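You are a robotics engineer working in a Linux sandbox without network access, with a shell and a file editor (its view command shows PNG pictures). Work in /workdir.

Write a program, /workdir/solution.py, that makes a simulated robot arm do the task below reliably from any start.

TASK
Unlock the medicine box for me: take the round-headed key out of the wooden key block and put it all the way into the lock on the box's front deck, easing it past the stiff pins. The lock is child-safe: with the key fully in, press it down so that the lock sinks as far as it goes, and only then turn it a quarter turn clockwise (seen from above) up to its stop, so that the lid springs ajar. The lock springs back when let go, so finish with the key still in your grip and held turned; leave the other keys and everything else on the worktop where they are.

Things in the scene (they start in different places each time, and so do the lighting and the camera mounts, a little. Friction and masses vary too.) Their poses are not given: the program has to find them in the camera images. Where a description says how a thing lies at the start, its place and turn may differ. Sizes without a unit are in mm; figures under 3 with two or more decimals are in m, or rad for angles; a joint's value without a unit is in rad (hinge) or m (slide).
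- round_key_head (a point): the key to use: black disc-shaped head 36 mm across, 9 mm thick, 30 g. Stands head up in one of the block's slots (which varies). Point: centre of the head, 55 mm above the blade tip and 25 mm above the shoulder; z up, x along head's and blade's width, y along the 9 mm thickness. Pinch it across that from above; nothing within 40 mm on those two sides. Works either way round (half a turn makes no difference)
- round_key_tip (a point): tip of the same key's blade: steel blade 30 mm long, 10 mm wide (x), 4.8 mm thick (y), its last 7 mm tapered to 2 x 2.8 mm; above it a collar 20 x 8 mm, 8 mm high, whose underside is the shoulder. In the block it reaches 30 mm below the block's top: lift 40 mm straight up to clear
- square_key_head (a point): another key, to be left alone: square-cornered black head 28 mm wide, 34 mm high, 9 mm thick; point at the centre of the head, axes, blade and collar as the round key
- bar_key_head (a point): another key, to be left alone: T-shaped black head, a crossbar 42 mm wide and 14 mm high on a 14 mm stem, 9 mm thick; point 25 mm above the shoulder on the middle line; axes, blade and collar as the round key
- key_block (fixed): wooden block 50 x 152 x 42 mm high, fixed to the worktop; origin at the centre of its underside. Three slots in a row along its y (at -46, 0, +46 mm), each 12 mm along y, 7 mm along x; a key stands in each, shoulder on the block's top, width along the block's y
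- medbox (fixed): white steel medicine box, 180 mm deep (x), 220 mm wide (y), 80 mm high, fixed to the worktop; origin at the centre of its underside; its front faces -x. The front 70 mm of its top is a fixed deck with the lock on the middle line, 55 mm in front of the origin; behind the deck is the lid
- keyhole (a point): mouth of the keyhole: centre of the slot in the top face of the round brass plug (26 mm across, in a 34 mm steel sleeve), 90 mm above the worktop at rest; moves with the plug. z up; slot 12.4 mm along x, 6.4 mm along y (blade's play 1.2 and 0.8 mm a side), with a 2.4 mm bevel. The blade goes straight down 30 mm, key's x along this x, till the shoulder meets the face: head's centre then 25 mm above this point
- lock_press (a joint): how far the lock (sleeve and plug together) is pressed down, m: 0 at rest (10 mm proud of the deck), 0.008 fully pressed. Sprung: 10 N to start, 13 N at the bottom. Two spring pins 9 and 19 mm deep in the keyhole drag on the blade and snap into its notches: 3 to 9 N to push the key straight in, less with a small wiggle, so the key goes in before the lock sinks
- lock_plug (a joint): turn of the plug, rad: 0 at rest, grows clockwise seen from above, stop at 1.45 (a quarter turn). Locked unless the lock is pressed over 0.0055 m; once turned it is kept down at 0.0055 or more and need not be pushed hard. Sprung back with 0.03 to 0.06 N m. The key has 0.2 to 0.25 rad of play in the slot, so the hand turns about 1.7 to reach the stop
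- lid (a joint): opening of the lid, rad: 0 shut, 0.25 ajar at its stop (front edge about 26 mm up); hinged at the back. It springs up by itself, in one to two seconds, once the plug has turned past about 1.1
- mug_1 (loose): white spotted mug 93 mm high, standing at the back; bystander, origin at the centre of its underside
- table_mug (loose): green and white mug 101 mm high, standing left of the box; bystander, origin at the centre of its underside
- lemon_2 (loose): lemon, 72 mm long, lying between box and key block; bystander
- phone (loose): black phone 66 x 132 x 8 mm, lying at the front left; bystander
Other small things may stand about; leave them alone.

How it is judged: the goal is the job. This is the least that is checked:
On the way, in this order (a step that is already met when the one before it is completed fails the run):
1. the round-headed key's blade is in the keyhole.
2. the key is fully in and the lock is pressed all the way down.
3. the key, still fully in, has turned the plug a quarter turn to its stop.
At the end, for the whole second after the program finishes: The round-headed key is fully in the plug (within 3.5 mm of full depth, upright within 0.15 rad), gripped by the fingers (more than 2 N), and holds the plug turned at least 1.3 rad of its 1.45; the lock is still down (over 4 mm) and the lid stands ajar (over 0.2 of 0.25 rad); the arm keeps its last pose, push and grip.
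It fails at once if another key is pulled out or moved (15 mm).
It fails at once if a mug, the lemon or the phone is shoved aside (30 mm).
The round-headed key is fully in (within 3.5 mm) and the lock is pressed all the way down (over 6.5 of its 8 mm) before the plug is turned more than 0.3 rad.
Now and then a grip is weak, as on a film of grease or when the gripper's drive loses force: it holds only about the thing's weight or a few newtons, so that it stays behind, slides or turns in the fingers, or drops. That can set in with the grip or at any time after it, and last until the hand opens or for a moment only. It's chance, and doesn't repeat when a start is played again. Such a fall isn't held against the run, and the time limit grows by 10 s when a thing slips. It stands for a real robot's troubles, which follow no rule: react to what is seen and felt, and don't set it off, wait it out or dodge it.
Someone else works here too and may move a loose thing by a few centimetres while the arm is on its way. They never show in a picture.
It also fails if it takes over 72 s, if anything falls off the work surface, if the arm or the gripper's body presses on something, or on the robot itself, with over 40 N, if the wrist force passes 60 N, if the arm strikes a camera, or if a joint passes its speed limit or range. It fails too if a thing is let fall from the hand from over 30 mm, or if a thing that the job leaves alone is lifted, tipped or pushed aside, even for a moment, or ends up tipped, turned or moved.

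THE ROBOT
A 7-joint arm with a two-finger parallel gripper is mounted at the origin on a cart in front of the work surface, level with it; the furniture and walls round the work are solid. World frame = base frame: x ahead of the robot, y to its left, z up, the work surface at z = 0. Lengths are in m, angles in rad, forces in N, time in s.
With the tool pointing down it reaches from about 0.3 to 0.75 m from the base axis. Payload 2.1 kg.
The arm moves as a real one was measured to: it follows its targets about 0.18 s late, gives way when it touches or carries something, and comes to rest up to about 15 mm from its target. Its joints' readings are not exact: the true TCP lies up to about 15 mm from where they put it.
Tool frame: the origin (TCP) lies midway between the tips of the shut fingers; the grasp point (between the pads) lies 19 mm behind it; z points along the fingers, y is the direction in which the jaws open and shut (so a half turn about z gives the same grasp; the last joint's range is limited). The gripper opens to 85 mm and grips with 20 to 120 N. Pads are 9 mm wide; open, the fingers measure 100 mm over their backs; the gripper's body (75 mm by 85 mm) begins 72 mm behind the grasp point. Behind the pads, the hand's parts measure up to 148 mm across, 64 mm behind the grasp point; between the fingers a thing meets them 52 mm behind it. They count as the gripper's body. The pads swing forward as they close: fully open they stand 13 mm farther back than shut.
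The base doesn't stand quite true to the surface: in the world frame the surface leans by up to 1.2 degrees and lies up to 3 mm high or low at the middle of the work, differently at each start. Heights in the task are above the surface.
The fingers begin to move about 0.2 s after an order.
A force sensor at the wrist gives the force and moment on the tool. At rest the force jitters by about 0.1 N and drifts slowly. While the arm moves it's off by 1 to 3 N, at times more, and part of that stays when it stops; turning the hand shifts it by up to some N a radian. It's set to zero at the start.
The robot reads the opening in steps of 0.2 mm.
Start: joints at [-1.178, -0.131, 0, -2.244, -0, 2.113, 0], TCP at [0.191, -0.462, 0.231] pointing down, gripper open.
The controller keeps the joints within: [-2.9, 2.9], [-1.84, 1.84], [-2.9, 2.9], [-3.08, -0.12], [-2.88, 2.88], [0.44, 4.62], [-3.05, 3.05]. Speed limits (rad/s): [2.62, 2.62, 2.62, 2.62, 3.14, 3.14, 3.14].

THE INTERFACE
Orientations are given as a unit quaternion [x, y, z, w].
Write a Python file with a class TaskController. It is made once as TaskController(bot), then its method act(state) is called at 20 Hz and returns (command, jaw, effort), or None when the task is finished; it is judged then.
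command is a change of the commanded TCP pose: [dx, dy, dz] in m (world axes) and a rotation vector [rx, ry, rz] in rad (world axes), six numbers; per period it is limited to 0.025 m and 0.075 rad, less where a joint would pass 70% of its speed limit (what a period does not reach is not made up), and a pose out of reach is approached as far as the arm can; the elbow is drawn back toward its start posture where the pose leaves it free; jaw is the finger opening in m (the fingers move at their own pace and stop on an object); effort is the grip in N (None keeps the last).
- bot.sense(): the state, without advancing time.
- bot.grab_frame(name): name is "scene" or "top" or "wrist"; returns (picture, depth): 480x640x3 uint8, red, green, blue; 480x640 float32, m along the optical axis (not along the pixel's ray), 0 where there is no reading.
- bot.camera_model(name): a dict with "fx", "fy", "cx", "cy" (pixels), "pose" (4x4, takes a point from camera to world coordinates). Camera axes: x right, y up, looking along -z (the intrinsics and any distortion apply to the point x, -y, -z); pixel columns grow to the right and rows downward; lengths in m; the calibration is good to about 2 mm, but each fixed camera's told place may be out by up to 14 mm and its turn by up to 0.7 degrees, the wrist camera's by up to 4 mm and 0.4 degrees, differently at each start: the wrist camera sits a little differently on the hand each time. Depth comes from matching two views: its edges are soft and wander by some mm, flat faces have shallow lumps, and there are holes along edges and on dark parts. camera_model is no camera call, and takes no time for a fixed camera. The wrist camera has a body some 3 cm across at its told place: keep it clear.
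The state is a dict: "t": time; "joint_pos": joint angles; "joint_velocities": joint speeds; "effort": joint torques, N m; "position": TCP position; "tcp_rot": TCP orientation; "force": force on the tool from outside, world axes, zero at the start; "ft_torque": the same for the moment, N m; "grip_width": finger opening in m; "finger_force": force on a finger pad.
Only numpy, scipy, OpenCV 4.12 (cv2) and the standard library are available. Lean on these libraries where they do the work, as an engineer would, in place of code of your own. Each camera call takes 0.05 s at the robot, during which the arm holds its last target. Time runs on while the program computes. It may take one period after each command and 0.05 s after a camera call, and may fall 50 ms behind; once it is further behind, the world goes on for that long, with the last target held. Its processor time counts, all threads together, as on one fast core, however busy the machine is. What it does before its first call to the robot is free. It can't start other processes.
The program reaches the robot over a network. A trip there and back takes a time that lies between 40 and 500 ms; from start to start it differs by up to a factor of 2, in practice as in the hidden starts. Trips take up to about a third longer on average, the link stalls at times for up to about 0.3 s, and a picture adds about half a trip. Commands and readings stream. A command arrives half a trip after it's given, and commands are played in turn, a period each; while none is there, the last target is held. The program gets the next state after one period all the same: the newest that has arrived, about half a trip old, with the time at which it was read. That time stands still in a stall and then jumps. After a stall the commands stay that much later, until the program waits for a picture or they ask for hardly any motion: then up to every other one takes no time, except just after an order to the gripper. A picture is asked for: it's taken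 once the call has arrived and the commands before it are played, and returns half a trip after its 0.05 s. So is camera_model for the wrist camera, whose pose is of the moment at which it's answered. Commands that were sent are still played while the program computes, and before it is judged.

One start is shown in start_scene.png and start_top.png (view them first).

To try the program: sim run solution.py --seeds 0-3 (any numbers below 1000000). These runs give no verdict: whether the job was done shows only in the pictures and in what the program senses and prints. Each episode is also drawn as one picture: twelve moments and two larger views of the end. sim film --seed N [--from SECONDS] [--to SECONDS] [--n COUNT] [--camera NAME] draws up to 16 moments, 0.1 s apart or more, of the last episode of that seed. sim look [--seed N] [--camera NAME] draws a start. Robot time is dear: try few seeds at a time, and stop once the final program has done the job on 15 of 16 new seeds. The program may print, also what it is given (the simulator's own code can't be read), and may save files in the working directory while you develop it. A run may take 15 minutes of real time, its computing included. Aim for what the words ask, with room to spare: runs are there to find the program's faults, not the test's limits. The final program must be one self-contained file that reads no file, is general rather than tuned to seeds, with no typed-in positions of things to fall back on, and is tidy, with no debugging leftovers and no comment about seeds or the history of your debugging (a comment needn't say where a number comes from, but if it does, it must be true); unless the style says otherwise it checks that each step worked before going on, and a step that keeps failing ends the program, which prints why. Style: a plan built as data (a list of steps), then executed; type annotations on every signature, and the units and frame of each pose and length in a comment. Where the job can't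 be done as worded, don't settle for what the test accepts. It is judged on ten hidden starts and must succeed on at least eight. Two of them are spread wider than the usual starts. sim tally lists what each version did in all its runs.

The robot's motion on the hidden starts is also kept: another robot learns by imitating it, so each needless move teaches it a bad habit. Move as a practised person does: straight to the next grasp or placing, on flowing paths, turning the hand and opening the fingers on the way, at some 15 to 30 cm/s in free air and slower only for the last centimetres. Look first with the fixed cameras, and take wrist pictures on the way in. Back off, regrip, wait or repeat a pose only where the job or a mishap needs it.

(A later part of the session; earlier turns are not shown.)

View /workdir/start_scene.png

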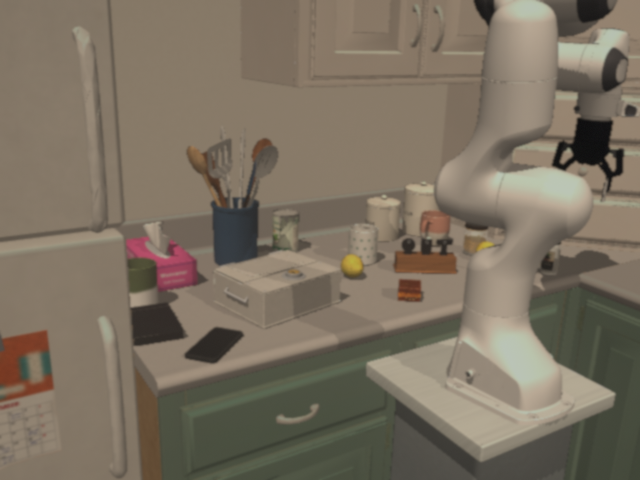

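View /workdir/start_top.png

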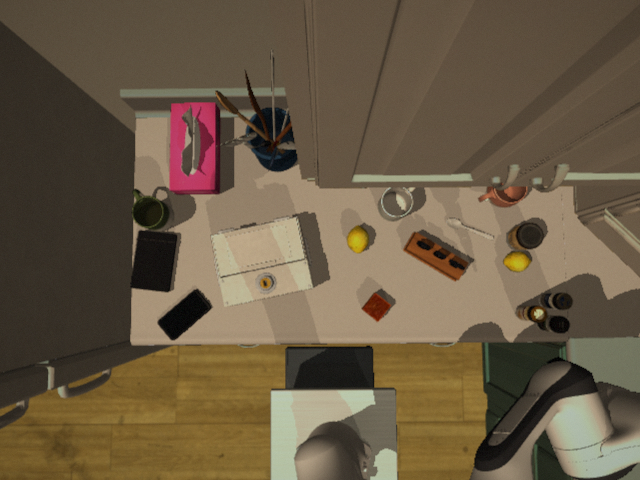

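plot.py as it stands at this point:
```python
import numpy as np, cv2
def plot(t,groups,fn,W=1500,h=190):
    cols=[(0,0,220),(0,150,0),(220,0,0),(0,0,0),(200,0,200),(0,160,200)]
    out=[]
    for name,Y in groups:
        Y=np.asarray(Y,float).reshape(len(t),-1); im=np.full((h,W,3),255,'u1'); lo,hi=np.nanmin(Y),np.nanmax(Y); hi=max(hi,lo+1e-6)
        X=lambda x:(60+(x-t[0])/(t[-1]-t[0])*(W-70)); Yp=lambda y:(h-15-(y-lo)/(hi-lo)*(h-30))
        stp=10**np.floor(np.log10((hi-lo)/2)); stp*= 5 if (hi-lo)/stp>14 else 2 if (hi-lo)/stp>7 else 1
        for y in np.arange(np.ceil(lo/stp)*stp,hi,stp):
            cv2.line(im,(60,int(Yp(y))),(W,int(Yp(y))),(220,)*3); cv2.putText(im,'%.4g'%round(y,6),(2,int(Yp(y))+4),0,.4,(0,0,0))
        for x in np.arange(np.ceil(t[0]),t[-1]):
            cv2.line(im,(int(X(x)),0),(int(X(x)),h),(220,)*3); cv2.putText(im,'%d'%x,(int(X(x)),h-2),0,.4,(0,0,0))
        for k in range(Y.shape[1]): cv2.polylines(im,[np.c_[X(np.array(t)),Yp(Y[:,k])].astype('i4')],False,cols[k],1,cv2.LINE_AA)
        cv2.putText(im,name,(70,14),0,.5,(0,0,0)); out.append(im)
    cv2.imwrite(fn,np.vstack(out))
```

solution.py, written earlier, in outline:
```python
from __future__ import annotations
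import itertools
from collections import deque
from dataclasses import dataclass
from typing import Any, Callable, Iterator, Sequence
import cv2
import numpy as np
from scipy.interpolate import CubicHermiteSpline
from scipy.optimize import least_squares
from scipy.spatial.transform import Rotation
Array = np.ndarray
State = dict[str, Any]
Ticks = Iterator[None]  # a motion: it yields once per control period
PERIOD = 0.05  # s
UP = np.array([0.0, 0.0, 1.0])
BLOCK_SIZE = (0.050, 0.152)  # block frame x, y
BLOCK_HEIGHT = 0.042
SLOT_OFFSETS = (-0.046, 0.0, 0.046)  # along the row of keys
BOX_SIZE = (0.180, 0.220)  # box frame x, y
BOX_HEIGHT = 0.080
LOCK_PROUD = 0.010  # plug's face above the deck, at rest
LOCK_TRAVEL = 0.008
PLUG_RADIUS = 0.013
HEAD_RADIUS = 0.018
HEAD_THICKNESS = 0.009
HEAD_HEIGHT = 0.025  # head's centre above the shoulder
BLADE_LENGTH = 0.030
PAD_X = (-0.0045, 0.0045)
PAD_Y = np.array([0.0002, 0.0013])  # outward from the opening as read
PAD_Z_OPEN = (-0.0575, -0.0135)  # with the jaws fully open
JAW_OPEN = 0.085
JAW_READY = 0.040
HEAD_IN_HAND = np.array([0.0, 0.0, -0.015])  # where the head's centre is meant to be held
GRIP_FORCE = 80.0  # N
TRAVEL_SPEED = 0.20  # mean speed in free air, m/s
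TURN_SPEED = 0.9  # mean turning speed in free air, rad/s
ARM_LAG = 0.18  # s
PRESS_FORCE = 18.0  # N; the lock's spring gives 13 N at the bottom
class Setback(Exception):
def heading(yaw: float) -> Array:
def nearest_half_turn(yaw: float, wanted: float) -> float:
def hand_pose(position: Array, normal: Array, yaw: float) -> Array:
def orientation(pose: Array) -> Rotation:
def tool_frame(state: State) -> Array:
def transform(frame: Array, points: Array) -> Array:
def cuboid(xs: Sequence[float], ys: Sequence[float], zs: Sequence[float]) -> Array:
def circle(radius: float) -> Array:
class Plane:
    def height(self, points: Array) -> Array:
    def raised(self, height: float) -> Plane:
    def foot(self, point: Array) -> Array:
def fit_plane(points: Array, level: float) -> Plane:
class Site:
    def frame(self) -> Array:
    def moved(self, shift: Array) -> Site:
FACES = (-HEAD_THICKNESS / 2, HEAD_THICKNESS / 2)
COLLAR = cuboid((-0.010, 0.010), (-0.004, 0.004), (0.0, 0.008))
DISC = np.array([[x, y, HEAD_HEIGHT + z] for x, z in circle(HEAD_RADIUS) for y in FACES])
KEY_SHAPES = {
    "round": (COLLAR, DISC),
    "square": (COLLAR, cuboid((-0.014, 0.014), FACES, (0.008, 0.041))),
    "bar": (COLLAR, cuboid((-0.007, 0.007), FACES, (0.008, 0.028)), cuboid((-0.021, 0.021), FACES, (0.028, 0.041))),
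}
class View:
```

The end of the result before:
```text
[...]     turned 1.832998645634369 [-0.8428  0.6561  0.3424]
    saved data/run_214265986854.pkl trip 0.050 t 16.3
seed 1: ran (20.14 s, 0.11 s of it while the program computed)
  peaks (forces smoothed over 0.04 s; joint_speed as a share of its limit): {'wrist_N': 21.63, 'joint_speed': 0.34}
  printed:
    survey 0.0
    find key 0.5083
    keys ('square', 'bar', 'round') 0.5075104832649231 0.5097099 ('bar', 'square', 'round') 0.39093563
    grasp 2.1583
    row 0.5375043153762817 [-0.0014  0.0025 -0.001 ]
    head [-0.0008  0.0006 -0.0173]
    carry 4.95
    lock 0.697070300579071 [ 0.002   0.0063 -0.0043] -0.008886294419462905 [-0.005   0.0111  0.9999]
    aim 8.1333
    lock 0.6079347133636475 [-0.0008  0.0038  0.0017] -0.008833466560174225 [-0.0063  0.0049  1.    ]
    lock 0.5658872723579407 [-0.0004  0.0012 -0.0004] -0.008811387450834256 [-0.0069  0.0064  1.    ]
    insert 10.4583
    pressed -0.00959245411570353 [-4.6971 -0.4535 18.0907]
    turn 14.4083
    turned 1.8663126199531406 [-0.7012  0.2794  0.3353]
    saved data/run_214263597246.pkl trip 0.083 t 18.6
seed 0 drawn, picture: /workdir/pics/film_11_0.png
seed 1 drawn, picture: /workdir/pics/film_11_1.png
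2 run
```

```bash
cd /workdir; cat > show.py <<'E'
import pickle,sys,numpy as np,cv2
from plot import plot
L=pickle.load(open(sys.argv[1],'rb')); t0=float(sys.argv[2]) if len(sys.argv)>2 else 0; t1=float(sys.argv[3]) if len(sys.argv)>3 else 99
log=[l for l in L['log'] if t0<=l['t']<=t1]; G=lambda k:np.array([l[k] for l in log]); t=G('t')
lk=L['lock']['point']
from scipy.spatial.transform import Rotation as R
rel=(G('pose')[:,:3]-lk-[0,0,.01])*1e3
speed=np.r_[0,np.linalg.norm(np.diff(G('pose')[:,:3],axis=0),axis=1)/np.maximum(np.diff(t),.02)]
plot(t,[('pos-lock mm',np.clip(rel,-20,45)),('speed',speed),('err mm',np.clip(G('err')[:,:3]*1e3,-10,10)),('rot err',np.clip(G('err')[:,3:],-.05,.05)),('F',G('force')),('Mz',G('ft_torque')[:,2]),('yaw',np.c_[G('pose')[:,5],G('ref')[:,5]]),('width mm, finger N/10',np.c_[np.clip(G('grip_width')*1e3,0,14),G('finger_force')/10])],sys.argv[4] if len(sys.argv)>4 else 'a.png',h=170)
ims=[]
for p in L['pics']:
    if not t0<=p['t']<=t1: continue
    im=(255*(p['rgb'][...,::-1]/255.)**.7).astype('u1')
    if p['state']['grip_width']<.02: im=cv2.resize(im[190:430,140:460],(480,360),interpolation=cv2.INTER_CUBIC)
    else: im=cv2.resize(im,(480,360))
    cv2.putText(im,'%.1f'%p['t'],(5,20),0,.7,(0,0,255),2); ims.append(im)
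while len(ims)%3: ims.append(ims[0]*0)
if ims: cv2.imwrite('b.png',np.vstack([np.hstack(ims[i:i+3]) for i in range(0,len(ims),3)]))
E
python3 show.py data/run_214263597246.pkl 0 99 c.png; python3 show.py data/run_214265986854.pkl
```

View /workdir/a.png

View /workdir/b.png

View /workdir/c.png

View /workdir/pics/film_11_0.png

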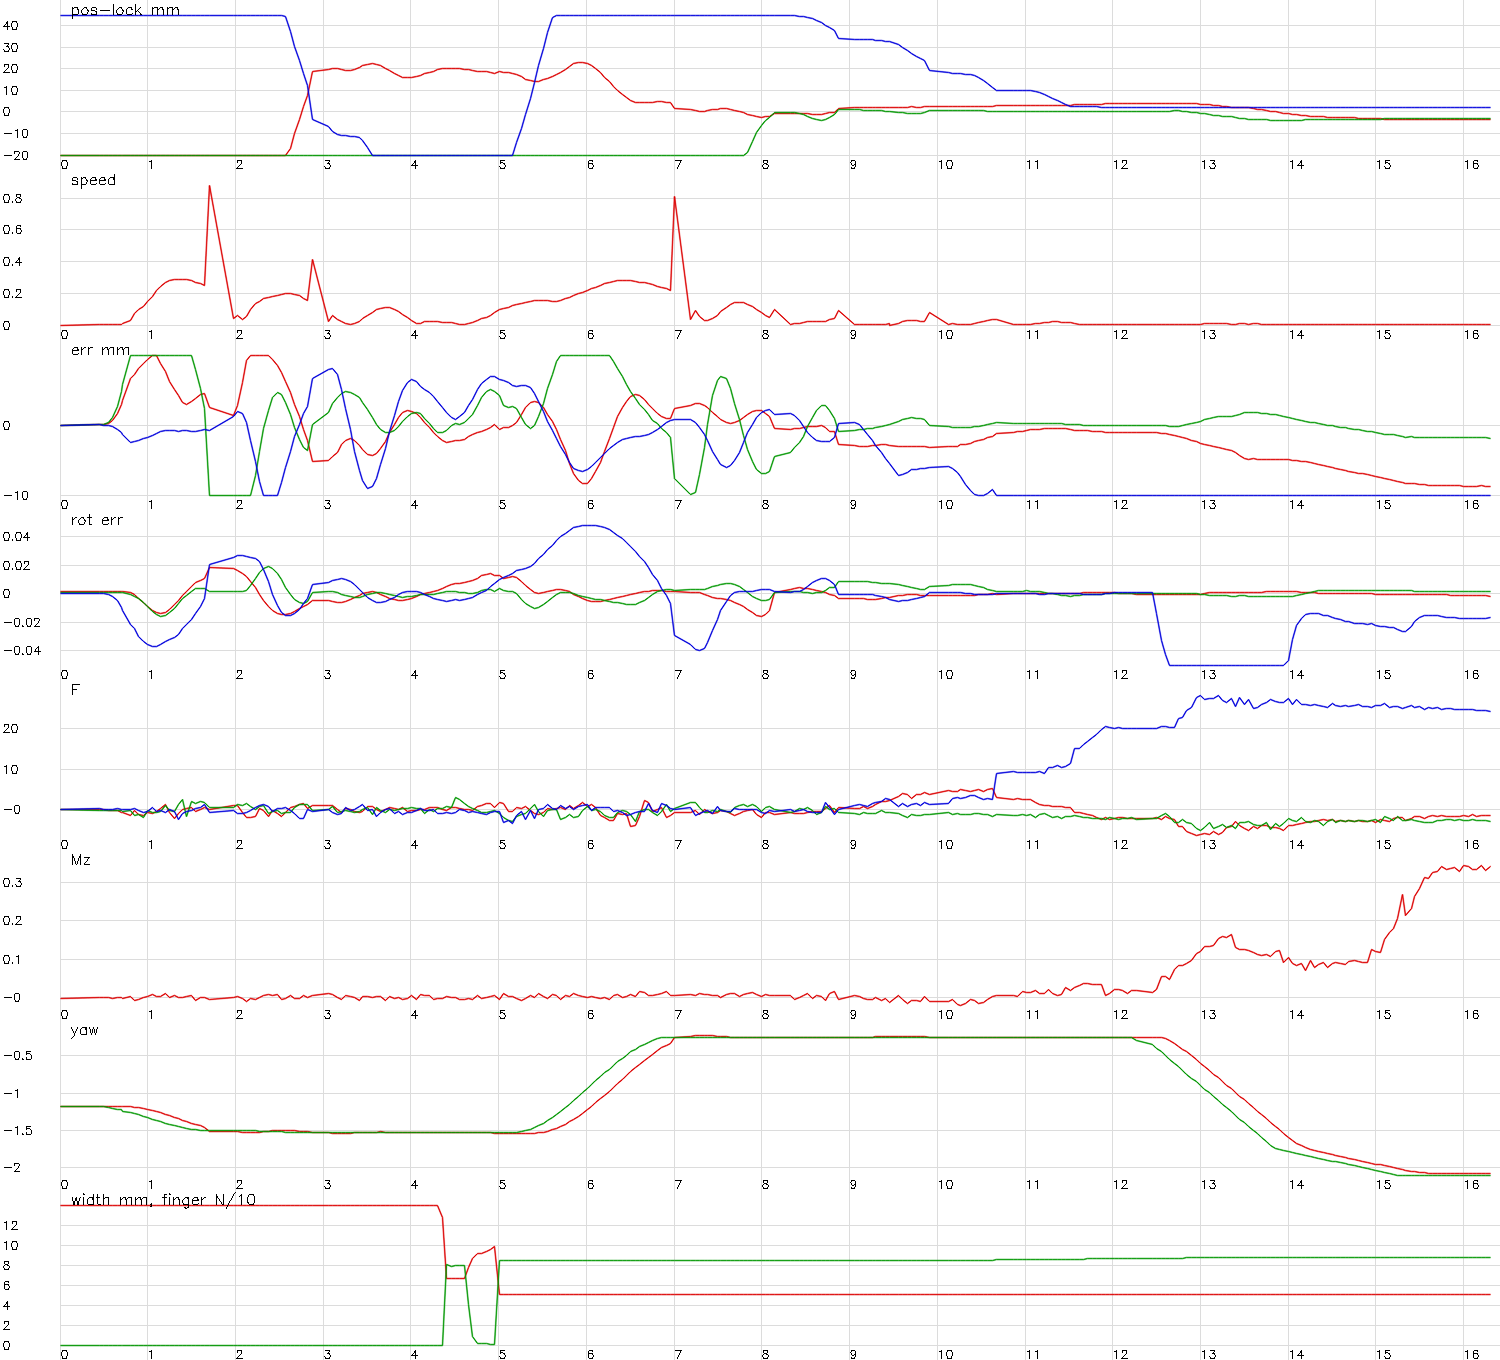

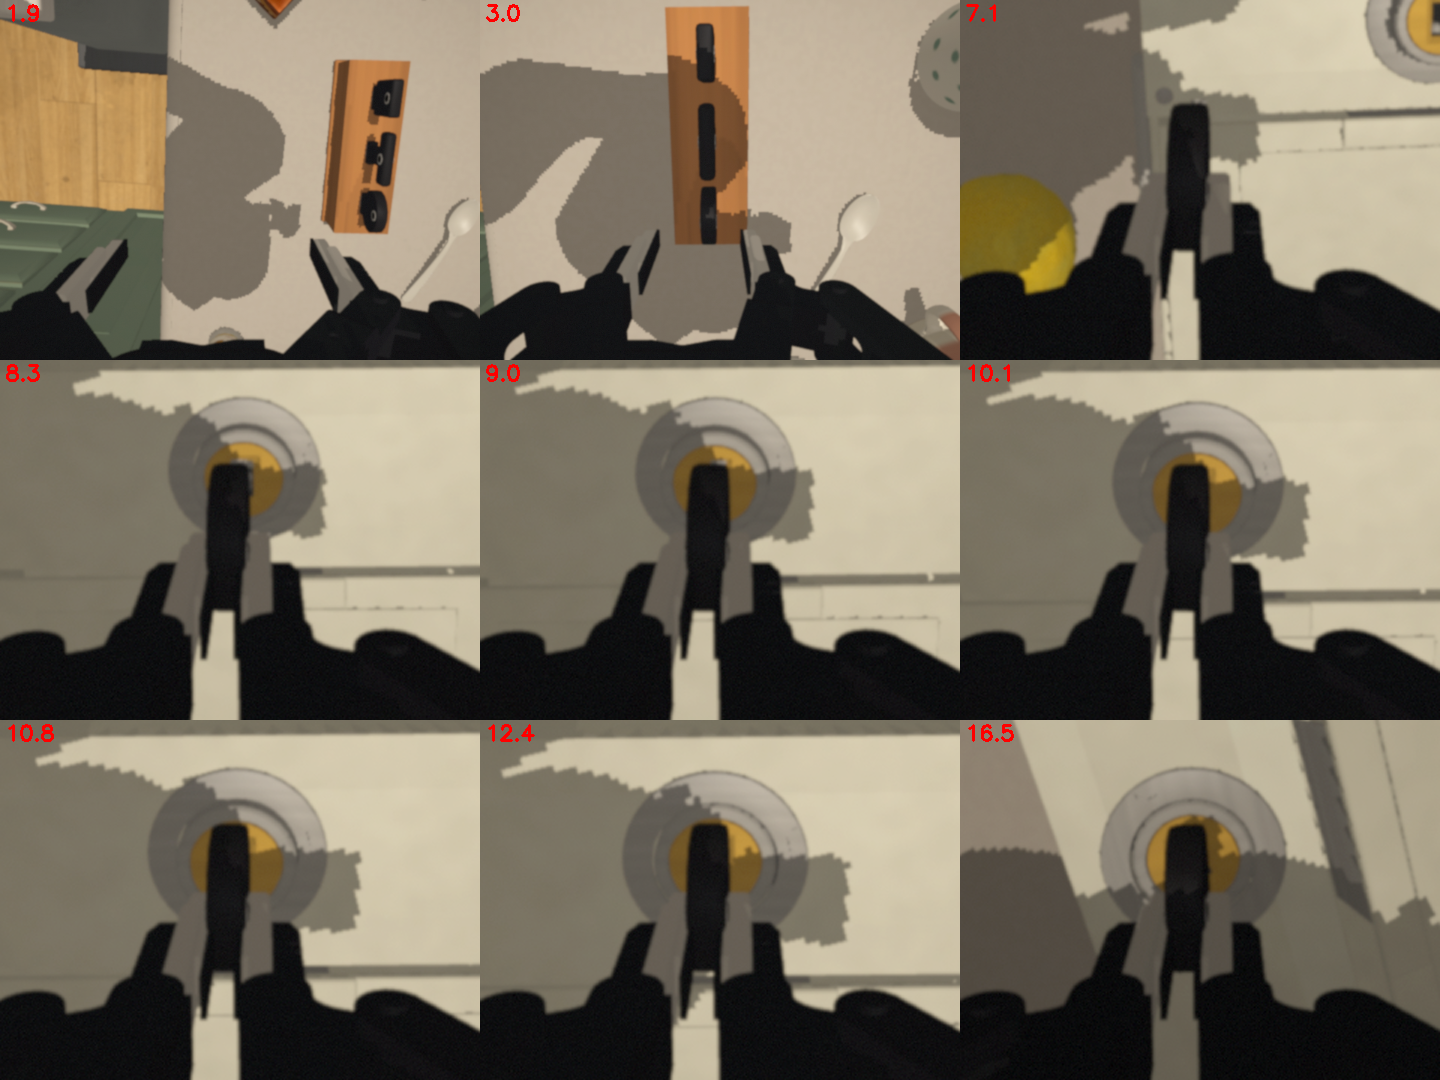

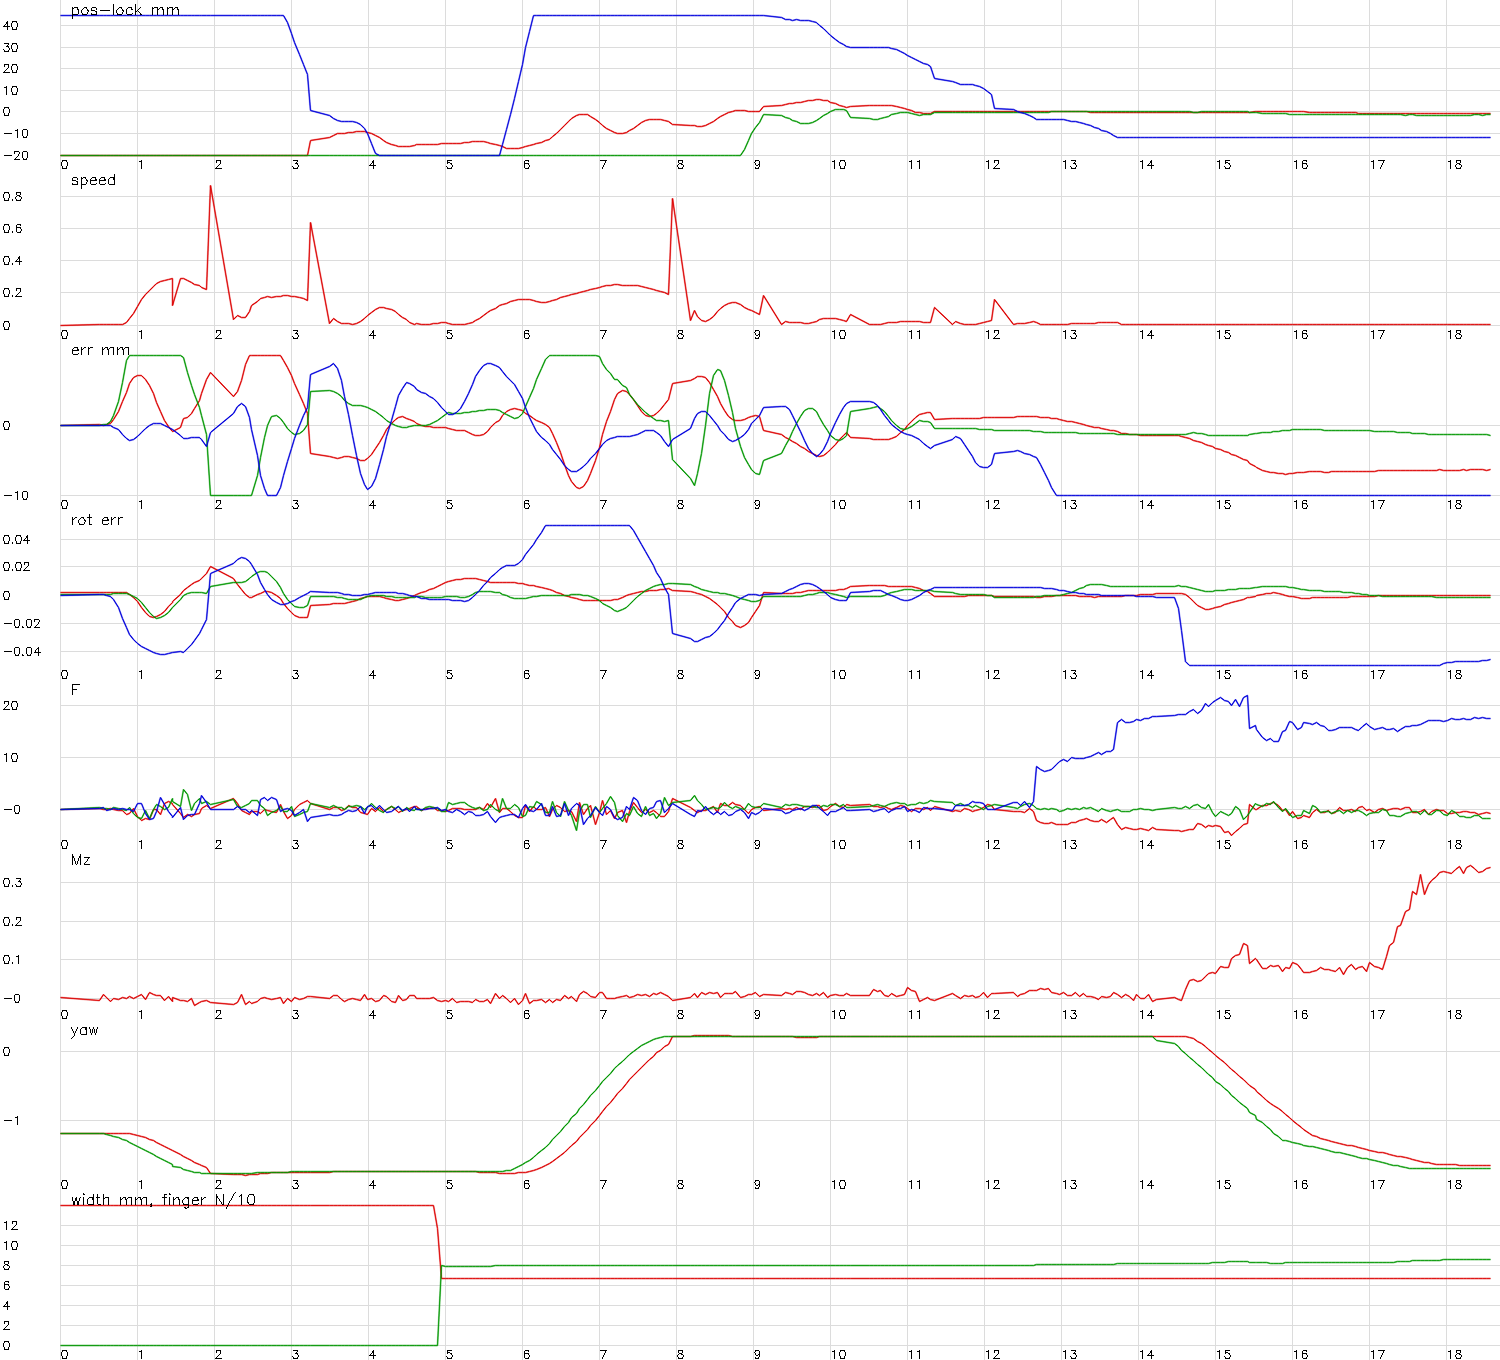

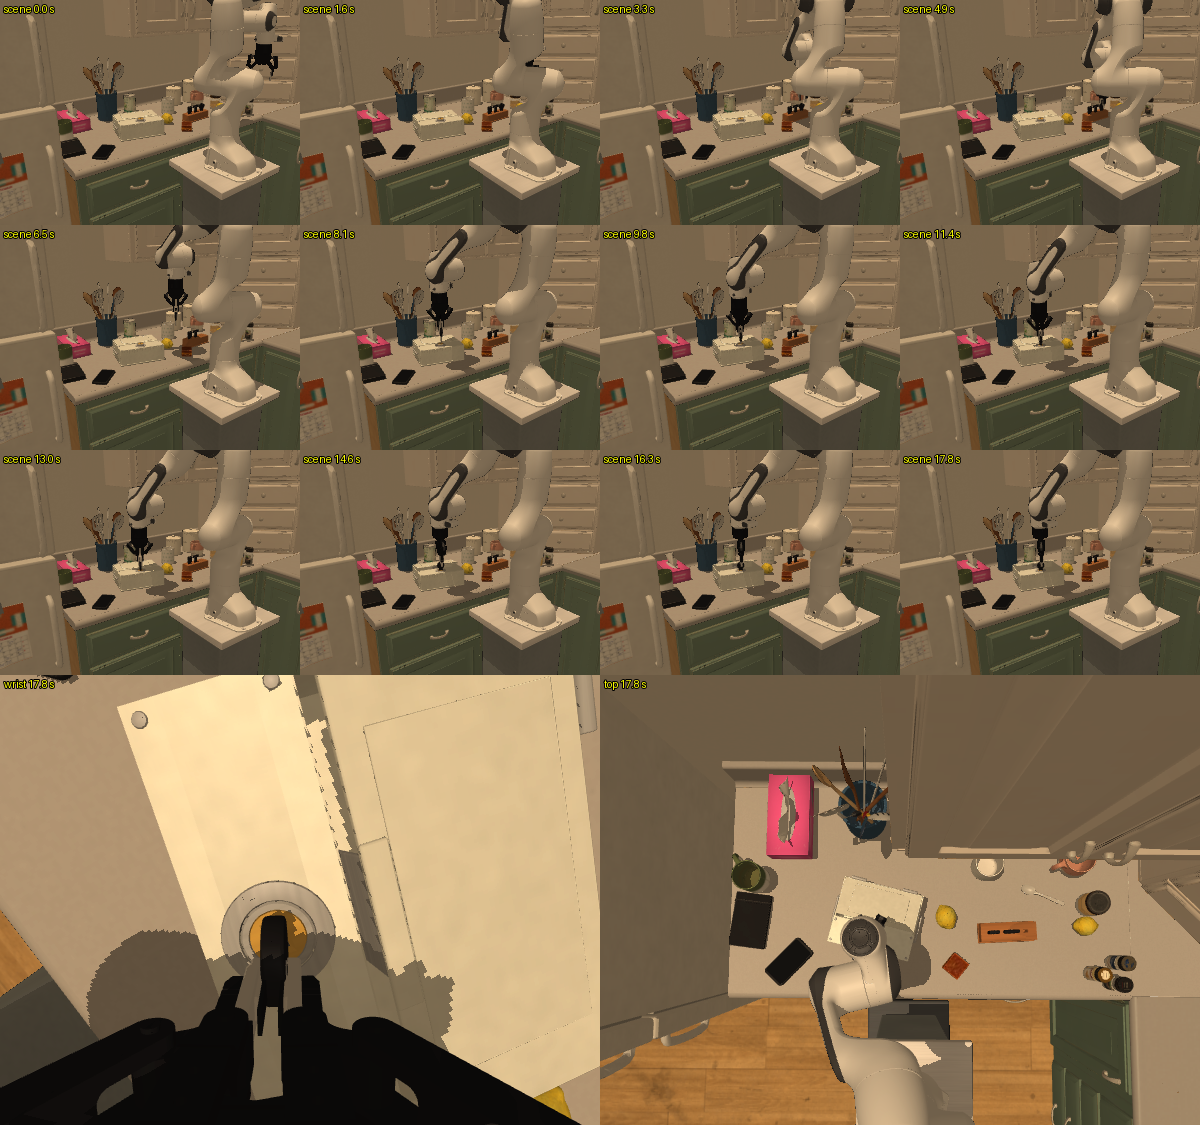

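```bash
cd /workdir; cat > v6.py <<'E'
import pickle,glob,numpy as np,cv2
from scipy.optimize import least_squares
from scipy.signal import lsim
from plot import plot
np.set_printoptions(precision=4,suppress=True,linewidth=150)
log,pics=pickle.load(open(sorted(glob.glob('data/p2_*'))[-1],'rb'))
t=np.array([l[0]['t'] for l in log]); P=np.array([l[0]['position'] for l in log]); C=np.array([l[1] for l in log])
# sending times: state time of the tick, or of the picture just before
ts=t.copy()
for p in pics:
    if p[3]<len(ts): ts[p[3]]=p[2]['t']
ts[0]=.25
g=np.arange(0,11,.005)
def sim(x):
    d,w,z=x; U=np.array([np.interp(g,ts+d,C[:,k]) for k in range(3)]).T
    idx=np.clip(np.searchsorted(ts+d,g,'right')-1,0,None); U=C[idx]
    Y=np.array([lsim(([w*w],[1,2*z*w,w*w]),U[:,k]-U[0,k],g)[1]+U[0,k] for k in range(3)]).T
    return np.array([np.interp(t,g,Y[:,k]) for k in range(3)]).T
m=t<11
for d in (.03,.05,.075,.1,.125,.15):
    r=least_squares(lambda x:np.diff((sim([d,*x])-P)[m],axis=0).ravel()*1e3,[10,1.]); print(d,r.x,np.std(r.fun),2*r.x[1]/r.x[0])
    if d==.075: E=(sim([d,*r.x])-P)[m]
Q=np.array([l[0]['joint_velocities'] for l in log])
plot(t[m],[('err',E*1e3),('v',(np.gradient(P,t,axis=0))[m]),('qd 1,3,5',Q[m][:,[0,2,4]]),('qd 2,4,6',Q[m][:,[1,3,5]])],'a.png',h=250)
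E
python3 v6.py
cat > v7.py <<'E'
import pickle,sys,numpy as np,cv2
from solution import *
from scipy.ndimage import map_coordinates
np.set_printoptions(precision=2,suppress=True,linewidth=150)
out=[]
for f in sys.argv[1:]:
  L=pickle.load(open(f,'rb'))
  for p in L['pics']:
    if p['state']['grip_width']>.02: continue
    v=View(p['rgb'],p['depth'],p['lens'],p['mount']); eye=p['mount'][:3,3]
    ang=np.radians(np.arange(10,38,.05)); pts=np.c_[eye[0]+.165*np.sin(ang),0*ang,eye[2]+.165*np.cos(ang)]
    px=v.project(pts); gray=p['rgb'].mean(2)
    pr=np.mean([map_coordinates(gray,[px[:,1],px[:,0]+o],order=1) for o in(-4,-2,0,2,4)],0)
    gr=np.gradient(cv2.GaussianBlur(pr[:,None],(1,9),0).ravel())/(pr+25)
    n=len(ang)
    a0=ang[gr[:200].argmin()]; a1=ang[260+gr[260:].argmax()]
    d=.018/np.sin((a1-a0)/2); am=(a0+a1)/2
    c=v.cloud(1); u=v.project(np.array([eye[0]+.155*np.sin(am),0,eye[2]+.155*np.cos(am)])).astype(int)
    dd=np.nanmedian(np.linalg.norm((c[u[1]-10:u[1]+10,u[0]-6:u[0]+6]-eye)[...,[0,2]],axis=-1))+.018
    F=lambda d:np.array([eye[0]+d*np.sin(am),eye[2]+d*np.cos(am)])*1e3
    print('%.1f'%p['t'],np.degrees([a0,a1]),F(d),F(dd),p['head']*1e3)
  out.append(cv2.resize((255*(L['pics'][4]['rgb'][230:400,240:350,::-1]/255)**.4).astype('u1'),None,fx=6,fy=6,interpolation=cv2.INTER_CUBIC))
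cv2.imwrite('b.png',np.hstack(out))
E
python3 v7.py data/run_214265986854.pkl data/run_214263597246.pkl
```

View /workdir/a.png

View /workdir/b.png

```text
0.03 [5.553  0.5598] 0.6596344735546666 0.20163299192937015
0.05 [6.0097 0.564 ] 0.6154440915713966 0.18769884717080534
0.075 [6.7053 0.5714] 0.5654362819446939 0.1704373622594583
0.1 [7.554  0.5794] 0.5241456623299111 0.15341052717465795
0.125 [8.6001 0.5895] 0.49703269545169826 0.13710270659214094
0.15 [9.9229 0.604 ] 0.48932070205659944 0.12173342089106304
7.1 [16.4 27.6] [-2.79  1.09] [-4.67 -3.56] [  0.76   0.   -16.4 ]
8.3 [16.35 27.6 ] [-3.17  0.36] [-4.71 -3.46] [  0.76   0.   -16.4 ]
9.0 [16.4 27.6] [-2.79  1.09] [-4.57 -3.32] [  0.76   0.   -16.4 ]
10.1 [16.45 27.6 ] [-2.4   1.82] [-4.53 -3.44] [  0.76   0.   -16.4 ]
10.8 [16.4 27.7] [-3.25 -0.48] [-4.57 -3.75] [  0.76   0.   -16.4 ]
12.4 [16.35 27.6 ] [-3.17  0.36] [-4.76 -3.6 ] [  0.76   0.   -16.4 ]
16.5 [16.45 27.7 ] [-2.87  0.24] [-4.42 -3.57] [  0.76   0.   -16.4 ]
8.1 [18.75 30.6 ] [  1.41 -12.41] [ -1.01 -17.68] [ -0.82   0.   -17.32]
9.3 [18.6 30.6] [  0.3  -14.29] [ -1.23 -17.63] [ -0.82   0.   -17.32]
10.5 [18.65 30.6 ] [  0.66 -13.67] [ -1.17 -17.67] [ -0.82   0.   -17.32]
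11.5 [18.65 30.6 ] [  0.66 -13.67] [ -1.17 -17.67] [ -0.82   0.   -17.32]
12.3 [18.6 30.6] [  0.3  -14.29] [ -1.24 -17.64] [ -0.82   0.   -17.32]
14.4 [18.65 30.7 ] [  0.2  -15.03] [ -1.09 -17.85] [ -0.82   0.   -17.32]
18.8 [18.7 30.7] [  0.57 -14.41] [ -0.97 -17.76] [ -0.82   0.   -17.32]
numpy/lib/_function_base_impl.py:1309: RuntimeWarning: divide by zero encountered in divide
  a = -(dx2) / (dx1 * (dx1 + dx2))
numpy/lib/_function_base_impl.py:1310: RuntimeWarning: divide by zero encountered in divide
  b = (dx2 - dx1) / (dx1 * dx2)
numpy/lib/_function_base_impl.py:1311: RuntimeWarning: divide by zero encountered in divide
  c = dx1 / (dx2 * (dx1 + dx2))
numpy/lib/_function_base_impl.py:1317: RuntimeWarning: invalid value encountered in add
  out[tuple(slice1)] = a * f[tuple(slice2)] + b * f[tuple(slice3)] \
```

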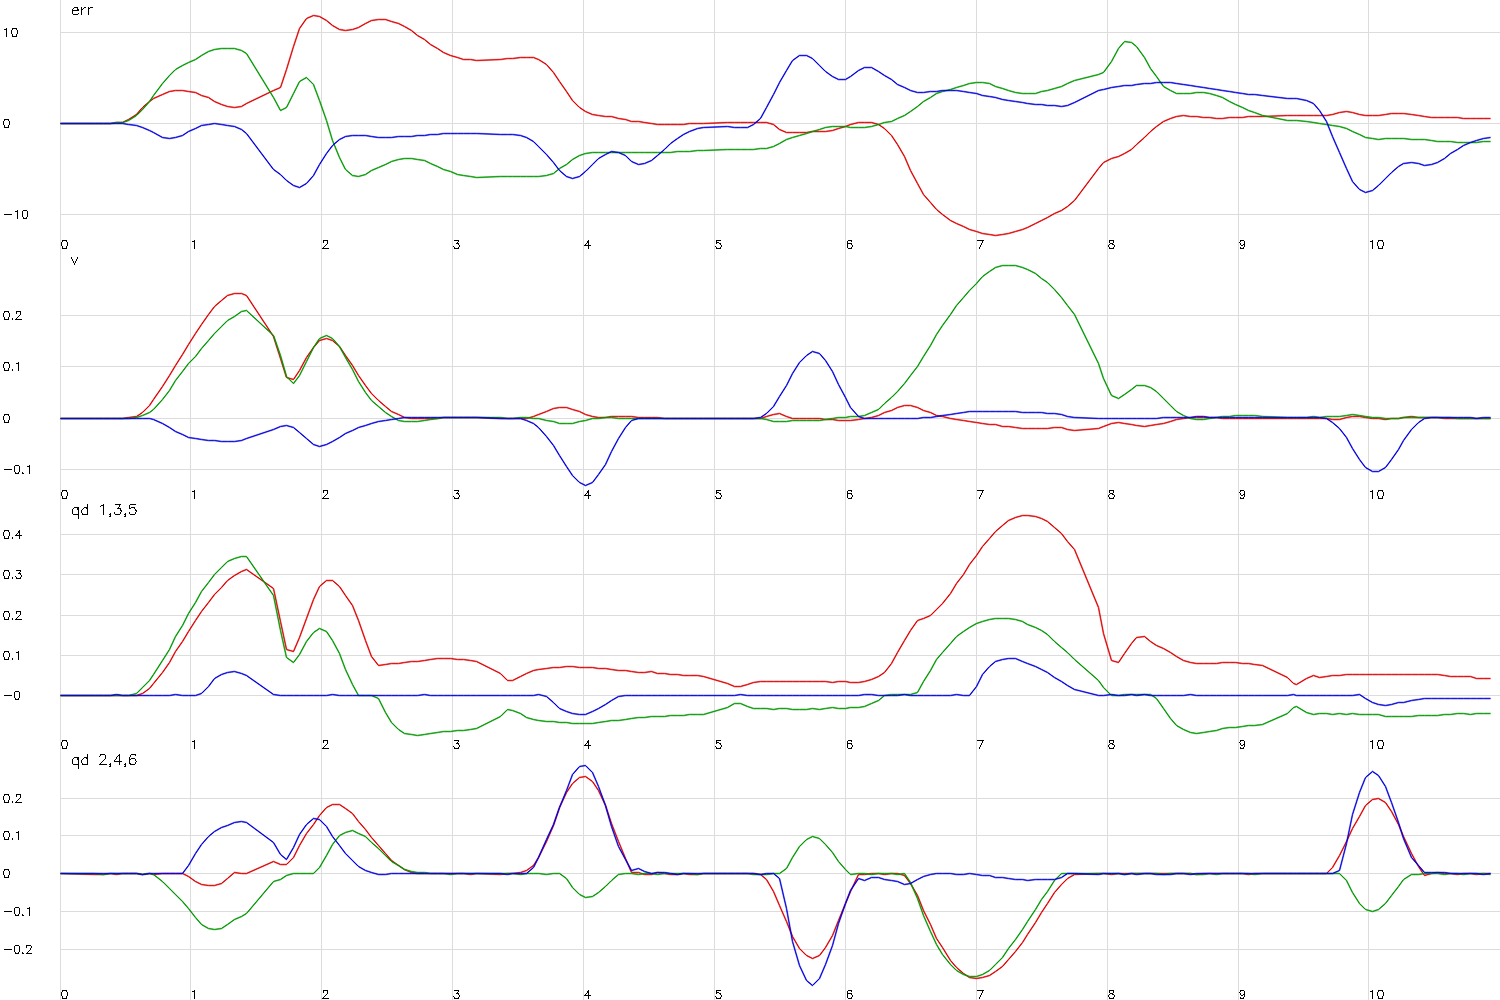

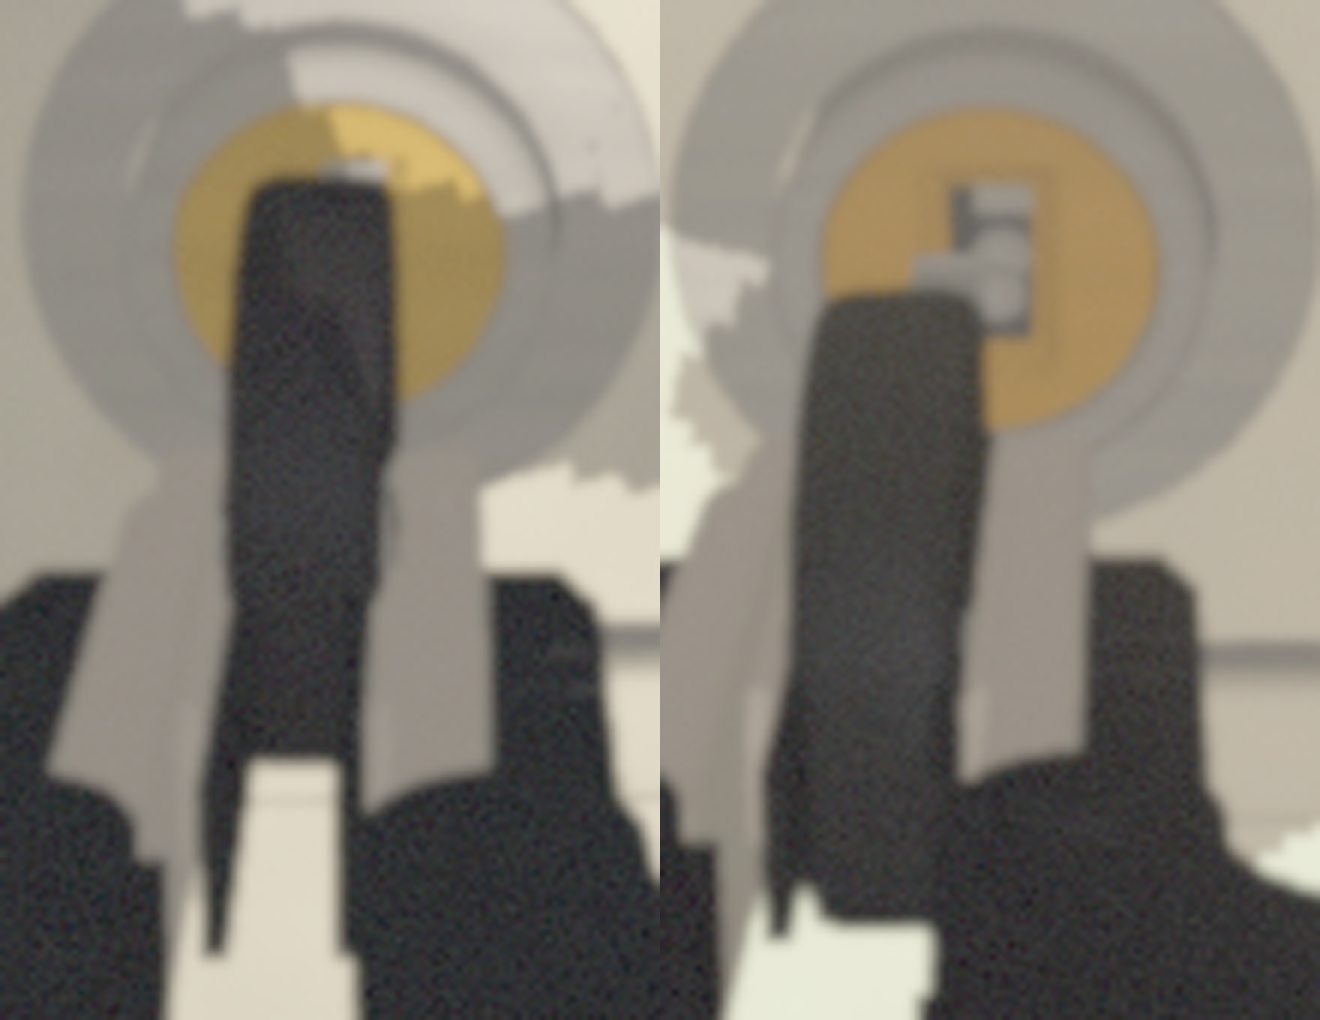

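```bash
cd /workdir; cat > v8.py <<'E'
import pickle,sys,numpy as np,cv2,time
from solution import *
np.set_printoptions(precision=2,suppress=True,linewidth=150)
out=[]
for f in sys.argv[1:]:
  L=pickle.load(open(f,'rb'))
  for p in L['pics'][2:]:
    v=View(p['rgb'],p['depth'],p['lens'],p['mount']); eye=p['mount'][:3,3]
    t=time.time()
    c=v.cloud(2).reshape(-1,3); c=c[(abs(c[:,1])<.0025)&(abs(c[:,0])<.035)&(c[:,2]>-.065)&(c[:,2]<.005)][:,[0,2]]
    m=np.median(c,0); ray=m-eye[[0,2]]; ray/=np.linalg.norm(ray); x=m+.016*ray
    for it in range(2):
        q=c[((x-c)@ray>.010)&(abs(np.linalg.norm(c-x,axis=1)-.018)<.005)]
        x=least_squares(lambda x:np.linalg.norm(q-x,axis=1)-.018,x,loss='soft_l1',f_scale=.0005).x
    print('%.1f'%p['t'],x*1e3,len(q),len(c),np.median(abs(np.linalg.norm(q-x,axis=1)-.018))*1e3,time.time()-t)
    im=np.full((350,350,3),255,'u1')
    for a in c: cv2.circle(im,(int(175+a[0]*5e3),int(300+a[1]*5e3)),1,(0,0,0))
    cv2.circle(im,(int(175+x[0]*5e3),int(300+x[1]*5e3)),90,(0,0,255)); out.append(im)
cv2.imwrite('b.png',np.vstack([np.hstack(out[0:7:2]),np.hstack(out[7::2])]))
E
python3 v8.py data/run_214265986854.pkl data/run_214263597246.pkl
```

View /workdir/b.png

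```text
7.1 [-4.48 -3.94] 209 275 0.44216462879176355 0.010215282440185547
8.3 [-4.59 -3.86] 284 335 0.44282079714065903 0.008382081985473633
9.0 [-4.35 -3.86] 242 296 0.40207393409723813 0.008107662200927734
10.1 [-4.46 -3.83] 277 325 0.3963782194816752 0.0076749324798583984
10.8 [-4.68 -3.83] 289 352 0.42446733525497093 0.007646083831787109
12.4 [-4.45 -4.09] 284 352 0.4679652740726004 0.007966995239257812
16.5 [-4.27 -3.94] 267 336 0.3926322252140943 0.008193492889404297
8.1 [ -1.   -17.82] 311 348 0.3724267798635543 0.00862264633178711
9.3 [ -1.34 -17.7 ] 334 373 0.38247507673935116 0.008243083953857422
10.5 [ -1.21 -17.8 ] 357 397 0.39031032524756637 0.00818014144897461
11.5 [ -1.07 -17.88] 302 332 0.3966741859646825 0.008133888244628906
12.3 [ -0.99 -17.82] 318 354 0.41537433773478594 0.008264303207397461
14.4 [ -1.1  -17.95] 295 364 0.3621903921275718 0.008222818374633789
18.8 [ -0.98 -17.88] 300 348 0.418552515672228 0.00788736343383789
```

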